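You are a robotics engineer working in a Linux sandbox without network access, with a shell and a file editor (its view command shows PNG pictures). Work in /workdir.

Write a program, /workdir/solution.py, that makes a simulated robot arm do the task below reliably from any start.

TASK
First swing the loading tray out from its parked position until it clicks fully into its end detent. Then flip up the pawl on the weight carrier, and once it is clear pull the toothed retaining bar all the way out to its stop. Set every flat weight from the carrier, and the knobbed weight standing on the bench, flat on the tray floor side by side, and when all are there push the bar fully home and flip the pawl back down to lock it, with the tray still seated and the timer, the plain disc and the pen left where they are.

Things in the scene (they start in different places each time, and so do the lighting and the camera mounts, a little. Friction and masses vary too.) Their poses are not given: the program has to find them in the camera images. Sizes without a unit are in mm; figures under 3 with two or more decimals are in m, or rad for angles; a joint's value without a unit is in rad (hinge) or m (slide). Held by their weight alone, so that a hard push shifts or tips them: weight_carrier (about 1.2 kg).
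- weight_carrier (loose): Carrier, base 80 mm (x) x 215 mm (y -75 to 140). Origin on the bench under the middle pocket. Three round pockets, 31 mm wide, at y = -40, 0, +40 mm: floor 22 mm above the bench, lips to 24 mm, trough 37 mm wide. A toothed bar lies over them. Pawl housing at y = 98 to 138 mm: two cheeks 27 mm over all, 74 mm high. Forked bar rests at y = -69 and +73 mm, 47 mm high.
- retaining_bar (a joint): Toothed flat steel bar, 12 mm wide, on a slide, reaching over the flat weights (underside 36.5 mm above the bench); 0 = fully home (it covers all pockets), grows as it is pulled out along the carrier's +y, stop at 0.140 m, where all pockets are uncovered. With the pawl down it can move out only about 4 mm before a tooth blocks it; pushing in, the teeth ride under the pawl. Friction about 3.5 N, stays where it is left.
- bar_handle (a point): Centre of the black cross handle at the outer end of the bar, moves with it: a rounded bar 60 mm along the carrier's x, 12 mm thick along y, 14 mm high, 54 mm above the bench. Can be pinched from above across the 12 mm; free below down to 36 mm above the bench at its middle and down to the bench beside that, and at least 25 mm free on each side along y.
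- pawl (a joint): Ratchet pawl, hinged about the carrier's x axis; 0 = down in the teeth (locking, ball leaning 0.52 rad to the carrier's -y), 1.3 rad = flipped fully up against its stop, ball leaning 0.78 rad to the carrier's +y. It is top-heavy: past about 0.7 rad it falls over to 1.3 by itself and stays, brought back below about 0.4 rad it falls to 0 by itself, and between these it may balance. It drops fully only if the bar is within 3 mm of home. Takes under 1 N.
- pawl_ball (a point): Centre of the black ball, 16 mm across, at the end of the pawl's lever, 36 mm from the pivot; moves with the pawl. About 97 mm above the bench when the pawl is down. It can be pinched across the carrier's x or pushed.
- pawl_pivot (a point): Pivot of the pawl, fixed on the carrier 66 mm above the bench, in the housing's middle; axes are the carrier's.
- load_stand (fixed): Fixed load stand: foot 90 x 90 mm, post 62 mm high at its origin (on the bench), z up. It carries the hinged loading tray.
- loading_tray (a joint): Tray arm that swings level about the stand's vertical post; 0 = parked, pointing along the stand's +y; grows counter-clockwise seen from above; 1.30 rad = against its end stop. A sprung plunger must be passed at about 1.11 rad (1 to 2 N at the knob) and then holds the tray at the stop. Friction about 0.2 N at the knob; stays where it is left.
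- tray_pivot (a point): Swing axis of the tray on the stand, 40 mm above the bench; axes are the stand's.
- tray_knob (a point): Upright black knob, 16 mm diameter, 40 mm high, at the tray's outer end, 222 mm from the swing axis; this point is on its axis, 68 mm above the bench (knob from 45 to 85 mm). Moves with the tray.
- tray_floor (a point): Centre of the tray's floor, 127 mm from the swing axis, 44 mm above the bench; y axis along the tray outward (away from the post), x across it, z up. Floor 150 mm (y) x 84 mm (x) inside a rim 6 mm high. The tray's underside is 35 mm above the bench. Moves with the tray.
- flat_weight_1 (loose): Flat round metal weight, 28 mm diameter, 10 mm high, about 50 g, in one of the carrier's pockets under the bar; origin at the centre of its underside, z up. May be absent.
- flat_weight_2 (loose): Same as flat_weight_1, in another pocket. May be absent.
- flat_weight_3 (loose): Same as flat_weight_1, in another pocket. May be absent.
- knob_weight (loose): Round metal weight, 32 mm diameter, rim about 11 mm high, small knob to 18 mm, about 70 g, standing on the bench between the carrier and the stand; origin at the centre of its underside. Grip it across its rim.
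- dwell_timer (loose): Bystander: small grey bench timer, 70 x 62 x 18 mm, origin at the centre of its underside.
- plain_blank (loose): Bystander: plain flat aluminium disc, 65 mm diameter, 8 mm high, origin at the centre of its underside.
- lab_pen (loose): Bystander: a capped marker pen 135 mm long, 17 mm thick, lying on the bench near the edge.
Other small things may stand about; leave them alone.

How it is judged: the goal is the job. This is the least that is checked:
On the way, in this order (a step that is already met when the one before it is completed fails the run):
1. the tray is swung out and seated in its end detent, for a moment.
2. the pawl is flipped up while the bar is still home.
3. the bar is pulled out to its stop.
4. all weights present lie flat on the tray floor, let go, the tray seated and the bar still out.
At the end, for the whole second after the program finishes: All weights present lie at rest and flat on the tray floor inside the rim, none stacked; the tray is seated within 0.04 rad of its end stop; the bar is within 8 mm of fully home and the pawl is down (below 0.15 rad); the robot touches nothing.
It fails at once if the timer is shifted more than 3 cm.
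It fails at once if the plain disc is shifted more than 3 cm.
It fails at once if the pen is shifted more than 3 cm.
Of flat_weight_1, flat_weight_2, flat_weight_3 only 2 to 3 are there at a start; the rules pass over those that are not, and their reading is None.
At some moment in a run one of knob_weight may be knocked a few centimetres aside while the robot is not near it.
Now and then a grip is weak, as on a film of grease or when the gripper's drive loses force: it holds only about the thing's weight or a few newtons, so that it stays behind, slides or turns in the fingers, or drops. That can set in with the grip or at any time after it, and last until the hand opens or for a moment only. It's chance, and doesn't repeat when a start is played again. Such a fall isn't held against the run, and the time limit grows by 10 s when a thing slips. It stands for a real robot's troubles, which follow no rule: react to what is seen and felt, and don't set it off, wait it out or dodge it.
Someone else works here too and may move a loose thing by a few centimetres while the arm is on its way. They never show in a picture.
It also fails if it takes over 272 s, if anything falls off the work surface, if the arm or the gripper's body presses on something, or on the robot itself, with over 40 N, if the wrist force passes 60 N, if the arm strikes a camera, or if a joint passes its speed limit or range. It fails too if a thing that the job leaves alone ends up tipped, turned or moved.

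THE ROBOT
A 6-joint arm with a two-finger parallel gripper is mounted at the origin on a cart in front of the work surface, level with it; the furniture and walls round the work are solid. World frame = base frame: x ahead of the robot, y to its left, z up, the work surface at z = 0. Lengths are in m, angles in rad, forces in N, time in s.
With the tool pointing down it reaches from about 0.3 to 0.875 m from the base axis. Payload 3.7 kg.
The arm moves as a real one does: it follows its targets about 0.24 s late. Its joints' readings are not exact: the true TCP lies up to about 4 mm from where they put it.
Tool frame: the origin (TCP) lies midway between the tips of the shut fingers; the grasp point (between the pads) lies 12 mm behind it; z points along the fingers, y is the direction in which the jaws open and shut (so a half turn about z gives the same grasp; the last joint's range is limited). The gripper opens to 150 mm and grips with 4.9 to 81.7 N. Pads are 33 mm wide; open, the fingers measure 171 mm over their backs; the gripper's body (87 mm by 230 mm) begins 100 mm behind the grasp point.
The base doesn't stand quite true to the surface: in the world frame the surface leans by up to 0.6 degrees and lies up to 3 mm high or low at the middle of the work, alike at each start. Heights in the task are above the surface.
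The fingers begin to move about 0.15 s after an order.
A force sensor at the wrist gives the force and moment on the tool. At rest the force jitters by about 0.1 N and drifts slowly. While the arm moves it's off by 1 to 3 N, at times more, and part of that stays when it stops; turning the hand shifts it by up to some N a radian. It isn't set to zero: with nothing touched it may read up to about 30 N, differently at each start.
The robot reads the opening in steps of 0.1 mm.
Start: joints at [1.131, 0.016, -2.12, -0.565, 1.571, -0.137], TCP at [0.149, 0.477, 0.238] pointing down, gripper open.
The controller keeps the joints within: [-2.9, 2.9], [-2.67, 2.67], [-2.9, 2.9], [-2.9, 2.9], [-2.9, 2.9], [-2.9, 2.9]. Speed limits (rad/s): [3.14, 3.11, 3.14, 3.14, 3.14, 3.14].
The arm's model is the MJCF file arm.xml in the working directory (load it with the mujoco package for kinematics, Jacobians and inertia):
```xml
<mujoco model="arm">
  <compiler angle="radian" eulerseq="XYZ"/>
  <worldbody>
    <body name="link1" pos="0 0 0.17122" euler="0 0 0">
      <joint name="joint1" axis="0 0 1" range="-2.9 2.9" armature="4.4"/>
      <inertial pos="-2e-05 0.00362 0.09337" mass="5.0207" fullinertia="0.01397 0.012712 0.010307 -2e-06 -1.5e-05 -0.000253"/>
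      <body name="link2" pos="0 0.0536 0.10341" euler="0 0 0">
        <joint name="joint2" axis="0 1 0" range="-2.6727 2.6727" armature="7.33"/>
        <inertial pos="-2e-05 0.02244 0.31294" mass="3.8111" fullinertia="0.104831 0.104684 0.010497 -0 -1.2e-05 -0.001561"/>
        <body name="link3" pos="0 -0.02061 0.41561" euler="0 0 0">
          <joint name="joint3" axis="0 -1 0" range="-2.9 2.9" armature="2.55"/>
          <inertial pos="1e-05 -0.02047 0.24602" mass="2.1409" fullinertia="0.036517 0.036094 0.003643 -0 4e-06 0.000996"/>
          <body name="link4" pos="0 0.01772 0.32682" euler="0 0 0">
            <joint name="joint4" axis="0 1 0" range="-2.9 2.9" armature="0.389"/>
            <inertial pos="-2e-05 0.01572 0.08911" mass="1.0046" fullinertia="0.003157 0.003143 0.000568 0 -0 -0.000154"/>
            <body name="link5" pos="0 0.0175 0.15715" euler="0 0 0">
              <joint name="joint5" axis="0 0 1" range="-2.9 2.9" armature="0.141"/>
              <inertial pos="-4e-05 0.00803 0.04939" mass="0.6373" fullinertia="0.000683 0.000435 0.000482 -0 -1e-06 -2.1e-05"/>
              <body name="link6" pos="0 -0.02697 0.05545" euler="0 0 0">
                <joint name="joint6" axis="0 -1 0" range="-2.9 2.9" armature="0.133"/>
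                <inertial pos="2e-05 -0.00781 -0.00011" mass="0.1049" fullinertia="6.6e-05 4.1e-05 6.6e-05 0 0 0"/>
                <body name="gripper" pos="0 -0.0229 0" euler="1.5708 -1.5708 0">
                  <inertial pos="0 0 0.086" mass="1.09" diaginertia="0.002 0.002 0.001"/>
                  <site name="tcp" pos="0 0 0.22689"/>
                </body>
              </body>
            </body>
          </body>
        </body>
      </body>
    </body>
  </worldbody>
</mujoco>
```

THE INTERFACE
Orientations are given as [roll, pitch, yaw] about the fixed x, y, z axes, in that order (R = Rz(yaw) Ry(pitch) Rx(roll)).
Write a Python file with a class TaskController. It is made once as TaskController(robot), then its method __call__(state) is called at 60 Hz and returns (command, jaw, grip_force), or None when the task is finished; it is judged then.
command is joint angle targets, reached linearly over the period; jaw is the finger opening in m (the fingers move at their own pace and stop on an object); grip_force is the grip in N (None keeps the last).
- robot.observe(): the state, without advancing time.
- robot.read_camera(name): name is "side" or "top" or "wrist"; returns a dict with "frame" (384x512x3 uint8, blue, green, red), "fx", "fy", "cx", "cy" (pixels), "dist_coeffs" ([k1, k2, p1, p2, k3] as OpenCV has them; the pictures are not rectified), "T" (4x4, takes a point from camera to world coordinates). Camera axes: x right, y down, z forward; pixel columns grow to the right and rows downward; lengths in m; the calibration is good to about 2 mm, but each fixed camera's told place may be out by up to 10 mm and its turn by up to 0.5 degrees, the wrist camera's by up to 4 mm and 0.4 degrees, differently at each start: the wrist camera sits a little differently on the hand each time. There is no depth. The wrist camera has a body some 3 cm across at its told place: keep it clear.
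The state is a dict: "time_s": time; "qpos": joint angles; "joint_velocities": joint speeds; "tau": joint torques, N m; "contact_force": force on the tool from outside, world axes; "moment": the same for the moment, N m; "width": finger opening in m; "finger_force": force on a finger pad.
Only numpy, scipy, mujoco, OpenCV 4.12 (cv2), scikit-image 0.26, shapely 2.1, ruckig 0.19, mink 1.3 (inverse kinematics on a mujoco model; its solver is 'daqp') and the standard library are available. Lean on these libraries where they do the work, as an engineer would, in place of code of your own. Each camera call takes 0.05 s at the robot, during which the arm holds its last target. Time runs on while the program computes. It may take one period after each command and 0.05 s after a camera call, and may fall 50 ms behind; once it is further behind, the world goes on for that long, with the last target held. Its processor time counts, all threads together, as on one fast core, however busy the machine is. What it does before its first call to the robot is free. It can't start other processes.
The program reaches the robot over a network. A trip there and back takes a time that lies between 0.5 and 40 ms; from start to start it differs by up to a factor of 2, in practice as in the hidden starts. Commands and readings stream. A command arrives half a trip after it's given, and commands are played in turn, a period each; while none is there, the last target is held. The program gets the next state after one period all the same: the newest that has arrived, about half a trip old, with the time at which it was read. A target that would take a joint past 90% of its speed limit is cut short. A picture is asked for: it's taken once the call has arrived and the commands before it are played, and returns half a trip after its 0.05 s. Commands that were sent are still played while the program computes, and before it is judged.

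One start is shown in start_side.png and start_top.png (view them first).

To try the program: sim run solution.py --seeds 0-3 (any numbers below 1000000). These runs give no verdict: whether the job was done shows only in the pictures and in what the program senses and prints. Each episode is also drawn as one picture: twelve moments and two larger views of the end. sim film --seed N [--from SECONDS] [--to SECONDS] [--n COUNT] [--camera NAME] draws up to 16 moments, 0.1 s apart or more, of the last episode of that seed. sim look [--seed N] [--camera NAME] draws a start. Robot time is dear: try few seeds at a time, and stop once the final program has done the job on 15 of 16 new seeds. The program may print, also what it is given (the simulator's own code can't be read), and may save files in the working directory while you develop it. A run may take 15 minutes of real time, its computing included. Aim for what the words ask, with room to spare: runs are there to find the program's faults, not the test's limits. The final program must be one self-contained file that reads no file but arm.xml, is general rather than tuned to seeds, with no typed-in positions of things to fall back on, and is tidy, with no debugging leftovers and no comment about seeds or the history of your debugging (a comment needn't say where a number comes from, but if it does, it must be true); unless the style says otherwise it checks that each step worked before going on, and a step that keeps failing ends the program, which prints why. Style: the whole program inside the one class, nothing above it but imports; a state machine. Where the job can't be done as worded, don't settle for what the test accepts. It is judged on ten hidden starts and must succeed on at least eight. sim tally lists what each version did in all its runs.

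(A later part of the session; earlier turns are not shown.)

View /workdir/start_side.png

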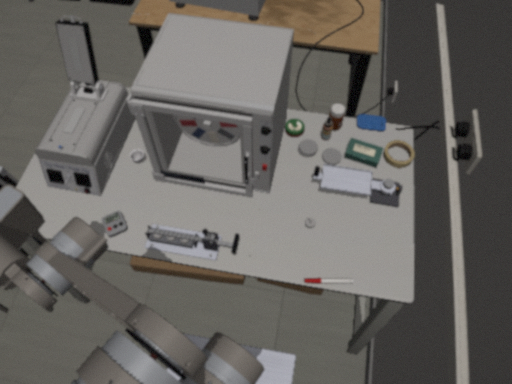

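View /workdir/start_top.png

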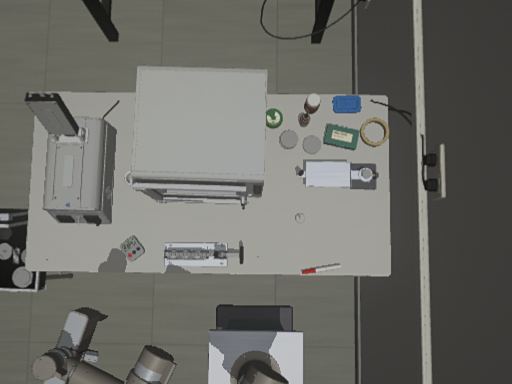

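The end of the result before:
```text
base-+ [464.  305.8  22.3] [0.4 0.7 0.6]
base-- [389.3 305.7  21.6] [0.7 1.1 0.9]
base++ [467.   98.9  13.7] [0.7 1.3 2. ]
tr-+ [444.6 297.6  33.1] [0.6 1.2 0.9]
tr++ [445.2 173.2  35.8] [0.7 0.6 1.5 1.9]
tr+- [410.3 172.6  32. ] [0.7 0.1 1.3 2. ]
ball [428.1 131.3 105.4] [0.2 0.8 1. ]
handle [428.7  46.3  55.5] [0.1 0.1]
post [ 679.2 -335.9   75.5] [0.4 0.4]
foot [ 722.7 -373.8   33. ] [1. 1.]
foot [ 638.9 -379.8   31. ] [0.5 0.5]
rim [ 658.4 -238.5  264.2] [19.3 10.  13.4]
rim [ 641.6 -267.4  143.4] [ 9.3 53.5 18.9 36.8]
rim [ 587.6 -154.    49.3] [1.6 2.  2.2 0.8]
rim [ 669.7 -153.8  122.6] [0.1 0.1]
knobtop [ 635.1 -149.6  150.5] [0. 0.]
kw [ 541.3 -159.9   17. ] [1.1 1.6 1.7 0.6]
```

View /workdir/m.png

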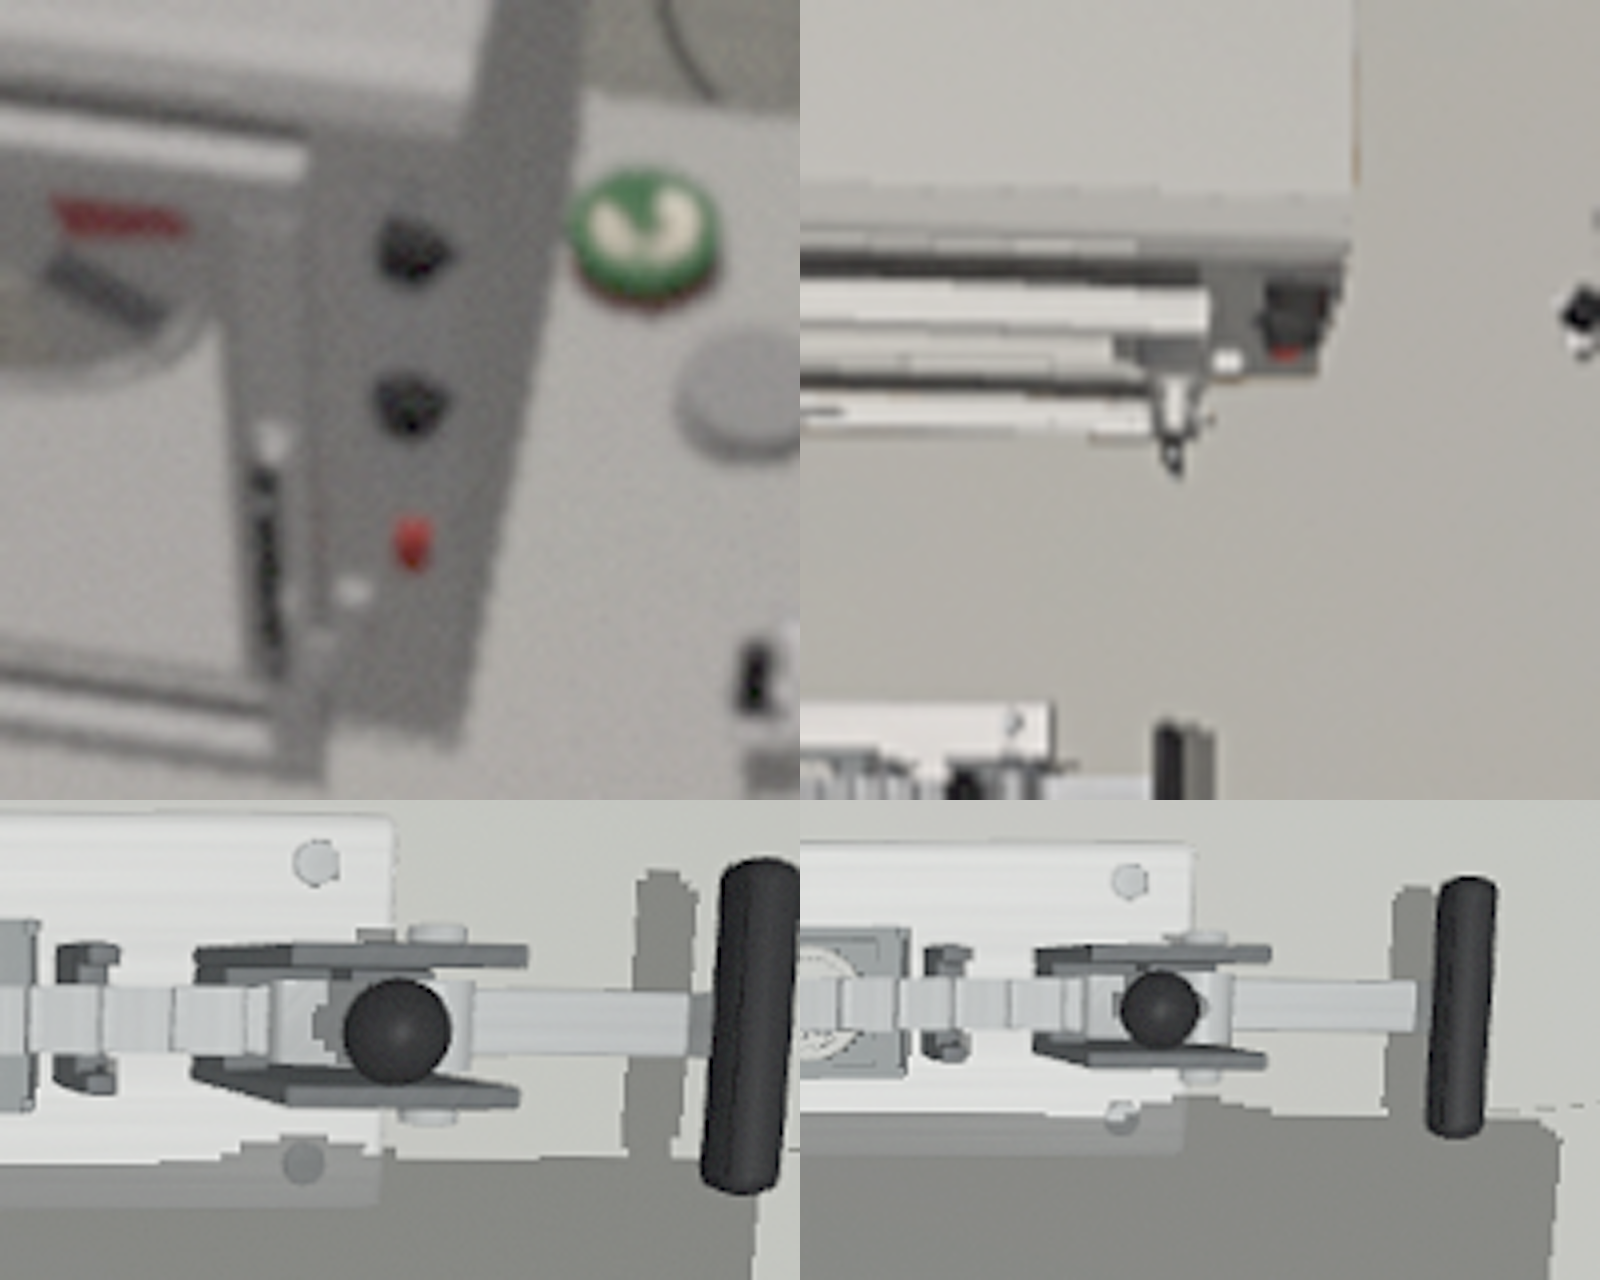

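```bash
cd /workdir; mkdir -p src; cat > src/0_head.py <<'E'
import collections

import cv2
import mink
import mujoco
import numpy as np
import ruckig
import shapely
from scipy.optimize import least_squares
from scipy.spatial.transform import Rotation
from skimage.feature import peak_local_max


class TaskController:
    """Seats the tray, opens the carrier, loads every weight on the tray and locks the carrier again.

    A state machine: each state is a generator that yields once per control period and returns the
    name of the next state. A state looks before it acts and looks again afterwards; it is left
    only when the wrist camera shows that its goal is met.

    The pose of a thing is a vector [x, y, z, roll, pitch, yaw, its joints...], found by fitting
    its edges to pictures. The pose of the hand is [x, y, z, yaw], fingers down, where yaw is the
    direction of the side that carries the camera.
    """

    PERIOD = 1 / 60
    YAW, BAR, PAWL, SWING = 5, 6, 7, 6          # places in the pose vectors

    # The things, each in its own frame
    BASE_TOP, TROUGH_END, HANDLE_Y, HANDLE_Z = 0.012, 0.062, 0.187, 0.054
    POCKETS, POCKET_FLOOR = (0.04, 0.0, -0.04), 0.022
    BAR_OUT, PAWL_UP, SEATED = 0.140, 1.3, 1.3
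    FOOT_TOP, KNOB_Y, FLOOR_Y, FLOOR_Z = 0.012, 0.222, 0.127, 0.044
    RADIUS = {"flat": 0.014, "knobbed": 0.016}
    HEIGHT = {"flat": 0.010, "knobbed": 0.011}

    # Limits of speed and acceleration
    FAST, CARRY, SLOW = (0.40, 1.3), (0.28, 0.6), (0.08, 0.4)
    TRAVEL_Z = 0.122                            # fingertips above the bench, clear of the pawl
    OPEN = 0.150

E
cat > src/4_vision.py <<'E'
    # ------------------------------------------------------------------ shapes
    # An edge set has one row per sample: point, tangent (the outside is on its right, seen from
    # above) and shade (+1 if the outside is lighter, -1 if darker, 0 if that depends on the light).

    @staticmethod
    def _line(a, b, shade):
        a, b = np.array(a, float), np.array(b, float)
        length = np.linalg.norm(b - a)
        along = np.linspace(0.002, length - 0.002, max(2, int(length / 0.003)))[:, None]
        tangent = (b - a) / length
        return np.hstack([a + along * tangent, np.tile([*tangent, shade], (len(along), 1))])

    def _rectangle(self, x0, x1, y0, y1, z, shade):
        corners = [(x0, y0, z), (x1, y0, z), (x1, y1, z), (x0, y1, z)]
        return np.vstack([self._line(corners[i - 1], corners[i], shade) for i in range(4)])

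    @staticmethod
    def _circle(centre, radius, shade, facing=(0, 0, 1), count=32):
        v = np.cross(facing, [1.0, 0, 0])
        u = np.cross(v, facing)
        u, v = u / np.linalg.norm(u), v / np.linalg.norm(v)
        angle = np.linspace(0, 2 * np.pi, count, endpoint=False)[:, None]
        c, s = np.cos(angle), np.sin(angle)
        return np.hstack([centre + radius * (c * u + s * v), c * v - s * u, np.full((count, 1), shade)])

    def _black_rod(self, a, b, radius, eye):
        """The two long sides of a black cylinder's outline."""
        a, b = np.array(a), np.array(b)
        side = np.cross(b - a, eye - a)
        side *= radius / np.linalg.norm(side)
        return np.vstack([self._line(a + side, b + side, 1), self._line(b - side, a - side, 1)])

    @staticmethod
    def _ball_centre(pawl):
        return np.array([0, 0.118 + 0.036 * np.sin(pawl - 0.52), 0.066 + 0.036 * np.cos(pawl - 0.52)])

    def _make_body_edges(self):
        base = self._rectangle(-0.04, 0.04, -0.075, 0.14, self.BASE_TOP, 0)
        trough = self._rectangle(-0.0185, 0.0185, -self.TROUGH_END, self.TROUGH_END, 0.024, 1)
        cheeks = self._rectangle(-0.0135, 0.0135, 0.098, 0.138, 0.074, 1)
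        return np.vstack([base[abs(base[:, 0]) > 0.02], trough[abs(trough[:, 0]) > 0.008],
                          cheeks[abs(cheeks[:, 0]) > 0.01]])

    def _body_shape(self, pose, eye):
        return self.body_edges

    def _ball_shape(self, pose, eye):
        centre = self._ball_centre(pose[self.PAWL])
        return self._circle(centre, 0.008, 1, eye - centre)

    def _handle_shape(self, pose, eye):
        y = self.HANDLE_Y + pose[self.BAR]
        return self._black_rod((-0.028, y, self.HANDLE_Z), (0.028, y, self.HANDLE_Z), 0.0063, eye)

    def _carrier_shape(self, pose, eye):
        return np.vstack([self.body_edges, self._ball_shape(pose, eye), self._handle_shape(pose, eye)])

    def _tray_shape(self, pose, eye):
        turn = Rotation.from_euler("z", pose[self.SWING]).as_matrix()
        rim = self._rectangle(-0.044, 0.044, self.FLOOR_Y - 0.077, self.FLOOR_Y + 0.077, 0.05, -1)
        knob = self._black_rod((0, self.KNOB_Y, 0.046), (0, self.KNOB_Y, 0.083), 0.008, eye @ turn)
        edges = np.vstack([rim, knob])
        return np.hstack([edges[:, :3] @ turn.T, edges[:, 3:6] @ turn.T, edges[:, 6:]])

    def _foot_shape(self, pose, eye):
        foot = self._rectangle(-0.045, 0.045, -0.045, 0.045, self.FOOT_TOP, 1)
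        return np.vstack([foot, self._circle((0, 0, 0.062), 0.015, 0)])

    def _stand_shape(self, pose, eye):
        return np.vstack([self._tray_shape(pose, eye), self._foot_shape(pose, eye)])

    def _weight_shape(self, kind):
        edges = self._circle((0, 0, self.HEIGHT[kind] - 0.001), self.RADIUS[kind], 0, count=48)
        return lambda pose, eye: edges

    @staticmethod
    def _rotation(pose):
        return Rotation.from_euler("xyz", pose[3:6]).as_matrix()

    def _to_world(self, pose, points):
        return np.asarray(points) @ self._rotation(pose).T + pose[:3]

    def _to_local(self, pose, points):
        return (points - pose[:3]) @ self._rotation(pose)

    def _floor_pose(self):
        """Pose of the centre of the tray's floor."""
        pose = self.stand[:6].copy()
        turn = Rotation.from_euler("xyz", pose[3:]) * Rotation.from_euler("z", self.stand[self.SWING])
        return np.r_[pose[:3] + turn.apply([0, self.FLOOR_Y, self.FLOOR_Z]), turn.as_euler("xyz")]

    # ------------------------------------------------------------------ pictures

    @staticmethod
    def _project(view, camera, points):
        local = (points - camera[:3, 3]) @ camera[:3, :3]
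        ray = np.clip(local[..., :2] / local[..., 2:], -1, 1)
        (k1, k2, p1, p2, k3), x, y = view["dist_coeffs"], ray[..., 0], ray[..., 1]
        r2 = x * x + y * y
        gain = 1 + r2 * (k1 + r2 * (k2 + r2 * k3)) + 2 * (p1 * y + p2 * x)
        return np.stack([(x * gain + p2 * r2) * view["fx"] + view["cx"],
                         (y * gain + p1 * r2) * view["fy"] + view["cy"]], -1)

    @staticmethod
    def _sample(image, pixels, mode=cv2.INTER_LINEAR):
        return cv2.remap(image, pixels.astype(np.float32), None, mode)

    @staticmethod
    def _gradient(grey, blur):
        """Brightness gradient relative to the local brightness, so that it is alike in light and shade."""
        smooth = cv2.GaussianBlur(grey, (0, 0), blur)
        slope = np.dstack([cv2.Sobel(smooth, -1, 1, 0), cv2.Sobel(smooth, -1, 0, 1)]) / 8
        return slope / (cv2.GaussianBlur(grey, (0, 0), 5)[..., None] + 10)

    def _camera(self, view, mount=None):
        """The wrist camera's pose: as told, corrected by a shift and a turn in the tool's axes."""
        mount = self.mount if mount is None else mount
        camera, axes = view["T"].copy(), view["tool"][:3, :3]
        camera[:3, 3] += axes @ mount[:3]
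        camera[:3, :3] = cv2.Rodrigues(axes @ mount[3:])[0] @ camera[:3, :3]
        return camera

    def _picture(self):
        view = dict(self.robot.read_camera("wrist"))
        state = self.robot.observe()
        return self._prepare(view, self._tool(state["qpos"]), state["width"])

    def _prepare(self, view, tool, width):
        """Adds to a wrist picture its gradient and a mask of what the hand does not hide."""
        view["tool"] = tool
        view["grey"] = view["frame"].astype(np.float32).mean(2)
        view["gradient"] = self._gradient(view["grey"], 0.7)
        view["clear"] = np.pad(np.ones(np.subtract(view["grey"].shape, 8), np.float32), 4)
        parts = [[(x, y, z) for x in (-0.02, 0.019) for y, z in
                  ((side * (width / 2 - 0.001), 0.001), (side * (width / 2 + 0.013), 0.001),
                   (side * (width / 2 - 0.001), -0.1), (side * (width / 2 + 0.015), -0.1))] for side in (-1, 1)]
        parts.append([(x, y, -0.112) for x in (-0.06, 0.020) for y in (-0.12, 0.08)])
        for part in parts:
            pixels = self._project(view, self._camera(view), part @ tool[:3, :3].T + tool[:3, 3])
            cv2.fillConvexPoly(view["clear"], cv2.convexHull(pixels.round().astype(np.int32)), 0)
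        return view

    def _edge_pixels(self, view, shape, pose, mount=None):
        """Where a shape's edges fall in a picture: pixels, outward normals, shades and world points."""
        camera, turn = self._camera(view, mount), self._rotation(pose)
        edges = shape(pose, (camera[:3, 3] - pose[:3]) @ turn)
        points = np.stack([edges[:, :3], edges[:, :3] + 1e-4 * edges[:, 3:6]]) @ turn.T + pose[:3]
        pixels, ahead = self._project(view, camera, points)
        normals = (ahead - pixels)[:, ::-1] * [-1, 1]
        return pixels, normals / (np.linalg.norm(normals, axis=1, keepdims=True) + 1e-12), edges[:, 6], points[0]

    def _search(self, view, shape, pose, index, values, reach=0.0):
        """Tries values of one pose entry, and level shifts up to `reach`; returns the best pose and its score."""
        if "coarse" not in view:
            gradient = self._gradient(view["grey"], 1.8)
            view["coarse"] = gradient * (view["clear"] / (np.linalg.norm(gradient, axis=2) + 0.04))[..., None]
        steps = np.arange(-reach, reach + 1e-6, 0.003)
        shifts = np.stack(np.meshgrid(steps, steps, [0.0]), -1).reshape(-1, 1, 3)
        best = (pose, -np.inf)
        for value in values:
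            trial = pose.copy()
            trial[index] = value
            _, normals, shades, points = (a[::2] for a in self._edge_pixels(view, shape, trial))
            seen = self._sample(view["coarse"], self._project(view, self._camera(view), points + shifts))
            across = seen[..., 0] * normals[:, 0] + seen[..., 1] * normals[:, 1]
            along = seen[..., 0] * normals[:, 1] - seen[..., 1] * normals[:, 0]
            scores = (np.where(shades == 0, abs(across), shades * across) - 0.5 * abs(along)).mean(1)
            if scores.max() > best[1]:
                trial[:3] += shifts[scores.argmax(), 0]
                best = (trial, scores.max())
        return best

    def _match(self, view, shape, pose, mount, reach):
        """Looks along each edge's normal, up to `reach` pixels, for the edge in the picture."""
        pixels, normals, shades, _ = self._edge_pixels(view, shape, pose, mount)
        steps = np.arange(-reach, reach + 0.01, 0.125)
        probes = pixels[:, None] + steps[:, None] * normals[:, None]
        seen = self._sample(view["gradient"], probes, cv2.INTER_CUBIC)
        across = (seen * normals[:, None]).sum(2)
        strength = np.where(shades[:, None] == 0, abs(across), shades[:, None] * across)
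        peak = np.pad((strength[:, 1:-1] >= strength[:, :-2]) & (strength[:, 1:-1] > strength[:, 2:]), ((0, 0), (1, 1)))
        peak &= (strength > 0.008) & (strength > 0.85 * np.linalg.norm(seen, axis=2))
        merit = peak * np.sqrt(abs(strength)) * np.exp(-(steps / reach) ** 2)
        offsets = steps[merit.argmax(1)]
        visible = self._sample(view["clear"], pixels[None])[0] > 0.99
        return pixels + offsets[:, None] * normals, normals, visible & peak.any(1), visible

    def _fit(self, views, shape, start, spread, mount_spread=(0,) * 6):
        """Fits a pose (and the camera mount) to the edges in some pictures.

        The spreads say how far each entry may be expected to move; 0 holds it. Returns the pose,
        the mount and the share of the visible edges that were found where the fit puts them.
        """
        size, spread = len(start), np.r_[spread, mount_spread]
        start, basis = np.r_[start, self.mount], np.diag(spread)[spread > 0]

        def unpack(x):
            return np.split(start + x @ basis, [size])

        def residuals(x):
            errors = [((self._edge_pixels(view, shape, *unpack(x))[0] - targets) * normals).sum(1)[found]
                      for view, (targets, normals, found, _) in zip(views, matches)]
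            errors = np.concatenate(errors)
            return np.r_[errors / (1 + (errors / 0.5) ** 2) ** 0.35, x]

        x = np.zeros(len(basis))
        for reach in (6, 3, 2):
            matches = [self._match(view, shape, *unpack(x), reach) for view in views]
            x = least_squares(residuals, x, method="lm", ftol=1e-3, xtol=1e-3).x
        matches = [self._match(view, shape, *unpack(x), 1.25) for view in views]
        share = min(found.sum() / max(visible.sum(), 0.4 * len(visible)) for _, _, found, visible in matches)
        return *unpack(x), share

    def _find_from_above(self, view, patches):
        """Rough pose of a thing anywhere in reach, from a sketch of it: (x0, x1, y0, y1, lightness) patches."""
        cell, half = 0.005, 0.2
        grid = np.stack(np.meshgrid(np.arange(0.1, 1.08, cell), np.arange(-0.9, 0.9, cell), [0.035],
                                    indexing="ij"), -1)[:, :, 0]
        grey = cv2.GaussianBlur(view["frame"].astype(np.float32).mean(2), (0, 0), 1.0)
        plan = self._sample(grey, self._project(view, view["T"], grid))
        middle = (patches[0][2] + patches[0][3]) / 2
        ticks = np.arange(-half, half + 1e-6, cell / 2)
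        u, v = np.meshgrid(ticks, ticks, indexing="ij")
        best = (None, -np.inf)
        for yaw in np.arange(-np.pi, np.pi, np.pi / 45):
            c, s = np.cos(yaw), np.sin(yaw)
            x, y = c * u + s * v, c * v - s * u + middle
            sketch, mask = np.full(u.shape, patches[0][4], np.float32), np.zeros(u.shape, np.float32)
            for x0, x1, y0, y1, lightness in patches:
                inside = (x > x0) & (x < x1) & (y > y0) & (y < y1)
                sketch[inside], mask[inside] = lightness, 1
            scores = cv2.matchTemplate(plan, cv2.pyrDown(sketch), cv2.TM_CCOEFF_NORMED, mask=mask[::2, ::2].copy())
            _, score, _, (j, i) = cv2.minMaxLoc(np.where(abs(scores) <= 1, scores, 0))
            if score > best[1]:
                origin = grid[i, j, :2] + half - middle * np.array([-s, c])
                best = (np.r_[origin, 0, 0, 0, yaw], score)
        return best

    def _rough_carrier(self, view):
        return self._find_from_above(view, [
            (-0.055, 0.055, -0.09, 0.21, 0.65), (-0.04, 0.04, -0.075, 0.14, 0.8),
            (-0.0185, 0.0185, -0.072, 0.076, 0.5), (-0.0135, 0.0135, 0.094, 0.138, 0.25),
            (-0.03, 0.03, self.HANDLE_Y - 0.006, self.HANDLE_Y + 0.007, 0.1)])

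    def _rough_tray(self, view):
        return self._find_from_above(view, [
            (-0.06, 0.06, -0.06, 0.245, 0.62), (-0.045, 0.045, -0.045, 0.05, 0.3),
            (-0.044, 0.044, 0.05, 0.204, 0.8), (-0.02, 0.02, -0.02, 0.02, 0.7), (-0.014, 0.014, 0.02, 0.05, 0.8),
            (-0.009, 0.009, self.KNOB_Y - 0.011, self.KNOB_Y + 0.007, 0.1)])

    def _fit_carrier(self, view):
        """The carrier's pose in a wrist picture, or None. A joint that is out of sight keeps its value."""
        for reach, turn in ((0.006, 0.03), (0.03, 0.12), (0.066, 0.45)):
            yaws = self.carrier[self.YAW] + np.arange(-turn, turn + 1e-6, 0.03)
            pose, _ = self._search(view, self._body_shape, self.carrier, self.YAW, yaws, reach)
            spread = [0.005, 0.005, 0.0003 if self.mount.any() else 0.004, 0, 0, 0.03, 0, 0]
            pose, _, share = self._fit([view], self._body_shape, pose, spread)
            if share < 0.6:
                continue
            for shape, index, values, leeway in ((self._handle_shape, self.BAR, np.arange(-0.004, 0.146, 0.002), 0.004),
                                                 (self._ball_shape, self.PAWL, np.arange(-0.05, 1.4, 0.05), 0.1)):
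                trial, score = self._search(view, shape, pose, index, values)
                if score > 0.5:
                    pose, spread[index] = trial, leeway
            pose, _, share = self._fit([view], self._carrier_shape, pose, spread)
            view["joints seen"] = {index for index in (self.BAR, self.PAWL) if spread[index]}
            _, _, found, visible = self._match(view, self._body_shape, pose, None, 2.5)
            ends = visible & (abs(self.body_edges[:, 3]) > 0.5)
            if share > 0.65 and found[ends].sum() > 0.45 * ends.sum():
                return pose
        return None

    def _find_weights(self, view, kind, centre, reach):
        """Poses of the weights of one kind whose undersides lie near the level of `centre`, clearest first."""
        cell, radius = 0.0007, self.RADIUS[kind]
        ticks = np.arange(-reach - radius, reach + radius, cell)
        grid = centre + np.stack(np.meshgrid(ticks, ticks, [0.0]), -1)[:, :, 0]
        pixels = self._project(view, self._camera(view), grid + [0, 0, self.HEIGHT[kind]])
        gx, gy = np.moveaxis(self._gradient(self._sample(view["grey"], pixels), 0.9), 2, 0)
        gain = self._sample(view["clear"], pixels) / (gx * gx + gy * gy + 0.008 ** 2)
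        size = int(radius / cell) + 4
        u, v = np.meshgrid(np.arange(-size, size + 1), np.arange(-size, size + 1))
        ring = np.exp(-0.5 * ((np.hypot(u, v) - radius / cell + 0.3) / 0.9) ** 2)
        ring, angle = ring / ring.sum(), 2 * np.arctan2(v, u)
        scores = (cv2.filter2D((gx * gx - gy * gy) * gain, -1, ring * np.cos(angle))
                  + cv2.filter2D(2 * gx * gy * gain, -1, ring * np.sin(angle)))
        found = []
        for i, j in peak_local_max(scores, 12, threshold_abs=0.3, exclude_border=size - 4, num_peaks=8):
            pose, _, share = self._fit([view], self._weight_shape(kind), np.r_[grid[i, j], 0, 0, 0],
                                       [0.001, 0.001, 0, 0, 0, 0])
            if share > 0.6:
                found.append({"kind": kind, "pose": pose, "score": scores[i, j], "share": share})
        return found
E
cat > cal.py <<'E'
import pickle,time
exec(open('src/0_head.py').read()+open('src/4_vision.py').read())
np.set_printoptions(precision=4,suppress=True,linewidth=170)
sh,log=pickle.load(open('d/p1_1.pkl','rb'));S={c['tag']:c for c in sh}
t=TaskController();t.mount=np.zeros(6);t.body_edges=t._make_body_edges()
for c in sh[2:]: t._prepare(c,c['tool'],c['st']['width'])
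def draw(v,items,k=2):
    im=v['frame'].copy();im[v['clear']==0,0]=120;im=cv2.resize(im[:310],None,fx=k,fy=k,interpolation=cv2.INTER_CUBIC)
    for shp,p in items:
        px=t._edge_pixels(v,shp,p)[0];f=t._match(v,shp,p,None,1.25)[2]
        for a,b in zip(px,f): cv2.circle(im,tuple(((a+.5)*k-.5).round().astype(int).tolist()),1,(0,255,0) if b else (0,0,255),-1)
    return im
t0=time.time();c,s=t._rough_carrier(S['top']);print(c,s);r,s=t._rough_tray(S['top']);print(r,s,time.time()-t0)
t.carrier=np.r_[c,0,0]
V=[S[k] for k in('c0','c1','c2','c3')]
for v in V:
    t0=time.time();p=t._fit_carrier(v);print(p,v.get('joints seen'),time.time()-t0)
    if p is not None and v is V[0]:t.carrier=p
p=t.carrier
for i in range(2):
    t0=time.time();p,m,s=t._fit(V,t._carrier_shape,p,[.005,.005,.005,.007,.007,.03,.004,.1],[.003,.003,0,.005,.005,.005]);t.mount=m;print(p,m,s,time.time()-t0)
def cost(V,shp,p):
    e=[]
    for v in V:
        tg,n,f,vis=t._match(v,shp,p,None,3);d=((t._edge_pixels(v,shp,p)[0]-tg)*n).sum(1);e.append(np.where(f,np.minimum(abs(d),1.5),1.5)[vis])
    return np.concatenate(e).mean()
for name,vals in(('BASE_TOP',np.arange(.006,.02,.001)),('TROUGH_END',np.arange(.058,.067,.0005))):
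    o=getattr(t,name);out=[]
    for x in vals: setattr(t,name,x);t.body_edges=t._make_body_edges();out.append((x,cost(V,t._carrier_shape,p)))
    print(name,np.array(out).T);setattr(t,name,min(out,key=lambda a:a[1])[0]);t.body_edges=t._make_body_edges()
ims=[draw(v,[(t._carrier_shape,p)]) for v in V]
q,s=t._search(S['t0'],t._tray_shape,np.r_[r,0],5,r[5]+np.arange(-.15,.15,.02),.036);print(q,s)
q,_,s=t._fit([S['t0']],t._tray_shape,q,[.005,.005,.004,0,0,.03,0]);print(q,s)
f,s=t._search(S['t0'],t._foot_shape,q,5,q[5]+np.arange(-1.1,.2,.02));f[6]=q[5]-f[5];print(f,s)
W=[S[k] for k in('t0','t1','t2')]
f,_,s=t._fit(W,t._stand_shape,f,[.005,.005,.004,.007,.007,.03,.03]);print(f,s)
for x in np.arange(.004,.024,.002): t.FOOT_TOP=x;print(x,cost(W,t._stand_shape,f))
t.FOOT_TOP=.012
for k in ('k0','k1','t0','t1','t2','j0','touch'):
    t0=time.time();w=t._find_weights(S[k],'knobbed',np.array([.53,-.16,0.002]),.12);print(k,w,time.time()-t0)
ims+=[draw(v,[(t._stand_shape,f)]) for v in W]+[draw(S['j0.05'],[(t._weight_shape('knobbed'),w[0]['pose'])])]
cv2.imwrite('m.png',np.vstack([np.hstack(ims[i:i+2]) for i in (0,2)]));cv2.imwrite('w.png',np.vstack([np.hstack(ims[i:i+2]) for i in (4,6)]))
E
python3 cal.py; sed -i '/^tri(/d;/^def crop/,$d' a2.py; cat >> a2.py <<'E'
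tri('lever',1,k0=(25.5,69),top=(246.5,209),side=(243.5,183.5))
tri('lever',1,k0=(25.5,69),top=(246.5,209))
tri('levertop',1,top=(246.5,202),side=(243.5,155))
tri('doorcorner',1,k0=(32,96),top=(249,204),side=(250,197))
tri('doortop',1,top=(251,191),side=(248,122))
E
python3 a2.py
```

View /workdir/m.png

View /workdir/w.png

```text
[ 0.435   0.235   0.      0.      0.     -3.1416] 0.8699060678482056
[ 0.6842 -0.3405  0.      0.      0.      0.2094] 0.9256736040115356 1.4208848476409912
[ 0.4258  0.2342 -0.0171  0.      0.     -3.1305  0.0088  0.2564] {6, 7} 0.11440396308898926
[ 0.4257  0.2368 -0.0156  0.      0.     -3.1313  0.0127  0.3534] {6, 7} 0.08197903633117676
[ 0.4288  0.2308 -0.0187  0.      0.     -3.1291  0.0088  0.2086] {7} 0.09352731704711914
[ 0.4283  0.2383 -0.0122  0.      0.     -3.1388  0.0088  0.2564] set() 0.07564210891723633
[ 0.4278  0.2344 -0.0148  0.0104 -0.0023 -3.1302  0.0092  0.2717] [ 0.0021 -0.0025  0.     -0.0066 -0.0003  0.0005] 0.7293233082706767 0.32904982566833496
[ 0.428   0.2343 -0.0163  0.0202 -0.0039 -3.1331  0.0094  0.2855] [ 0.002  -0.0038  0.     -0.0097  0.0006  0.0017] 0.7685714285714286 0.2781987190246582
BASE_TOP [[0.006  0.007  0.008  0.009  0.01   0.011  0.012  0.013  0.014  0.015  0.016  0.017  0.018  0.019 ]
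 [0.8568 0.8171 0.7753 0.741  0.7121 0.6942 0.6924 0.7237 0.7723 0.828  0.8819 0.9287 0.9667 0.988 ]]
TROUGH_END [[0.058  0.0585 0.059  0.0595 0.06   0.0605 0.061  0.0615 0.062  0.0625 0.063  0.0635 0.064  0.0645 0.065  0.0655 0.066  0.0665]
 [0.6857 0.6877 0.6903 0.6921 0.694  0.6938 0.6907 0.6915 0.6924 0.692  0.6925 0.6921 0.6893 0.6868 0.6823 0.6801 0.6845 0.6928]]
[ 0.6842 -0.3435  0.      0.      0.      0.2594  0.    ] 0.24240323228468452
[ 0.6826 -0.3442  0.0009  0.      0.      0.2493  0.    ] 0.6902173913043478
[ 0.6826 -0.3442  0.0009  0.      0.      0.0493  0.2   ] 0.28089455802558094
[ 0.6812 -0.3408  0.0003 -0.0024  0.0052  0.0648  0.183 ] 0.7439613526570048
0.004 0.821451612896639
0.006 0.7819354838635688
0.008 0.728197674411967
0.01 0.686692506453026
0.012 0.6723803363451404
0.014 0.7461139896300061
0.016 0.7922077922007397
0.018000000000000002 0.8228218465467784
0.02 0.8463914174184864
0.022000000000000002 0.8538411458272207
k0 [{'kind': 'knobbed', 'pose': array([ 0.5436, -0.1577,  0.002 ,  0.    ,  0.    ,  0.    ]), 'score': np.float32(0.7551782), 'share': np.float64(0.9166666666666666)}, {'kind': 'knobbed', 'pose': array([ 0.6414, -0.1271,  0.002 ,  0.    ,  0.    ,  0.    ]), 'score': np.float32(0.3982535), 'share': np.float64(0.88)}] 0.06524419784545898
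k1 [{'kind': 'knobbed', 'pose': array([ 0.5427, -0.158 ,  0.002 ,  0.    ,  0.    ,  0.    ]), 'score': np.float32(0.6884248), 'share': np.float64(0.9583333333333334)}, {'kind': 'knobbed', 'pose': array([ 0.6403, -0.126 ,  0.002 ,  0.    ,  0.    ,  0.    ]), 'score': np.float32(0.4764338), 'share': np.float64(0.7931034482758621)}] 0.06898617744445801
t0 [{'kind': 'knobbed', 'pose': array([ 0.5419, -0.1591,  0.002 ,  0.    ,  0.    ,  0.    ]), 'score': np.float32(0.74169874), 'share': np.float64(0.9583333333333334)}] 0.07308745384216309
t1 [{'kind': 'knobbed', 'pose': array([ 0.5421, -0.1594,  0.002 ,  0.    ,  0.    ,  0.    ]), 'score': np.float32(0.7155623), 'share': np.float64(0.9791666666666666)}] 0.08503103256225586
t2 [{'kind': 'knobbed', 'pose': array([ 0.5434, -0.1597,  0.002 ,  0.    ,  0.    ,  0.    ]), 'score': np.float32(0.755468), 'share': np.float64(0.75)}] 0.04135632514953613
j0 [{'kind': 'knobbed', 'pose': array([ 0.5435, -0.1577,  0.002 ,  0.    ,  0.    ,  0.    ]), 'score': np.float32(0.6761849), 'share': np.float64(0.9166666666666666)}] 0.061420440673828125
touch [{'kind': 'knobbed', 'pose': array([ 0.544 , -0.1575,  0.002 ,  0.    ,  0.    ,  0.    ]), 'score': np.float32(0.717901), 'share': np.float64(0.8958333333333334)}] 0.04812169075012207
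lever [584.9  48.5  43.5] [19.6 19.5 23.5]
lever [581.6  46.8   8.8] [13. 13.]
levertop [567.5  51.5 241.3] [2.9 2.9]
doorcorner [578.1  40.7  13.7] [5.5 7.5 3. ]
doortop [585.9  39.9 355.3] [2.6 2.6]
```

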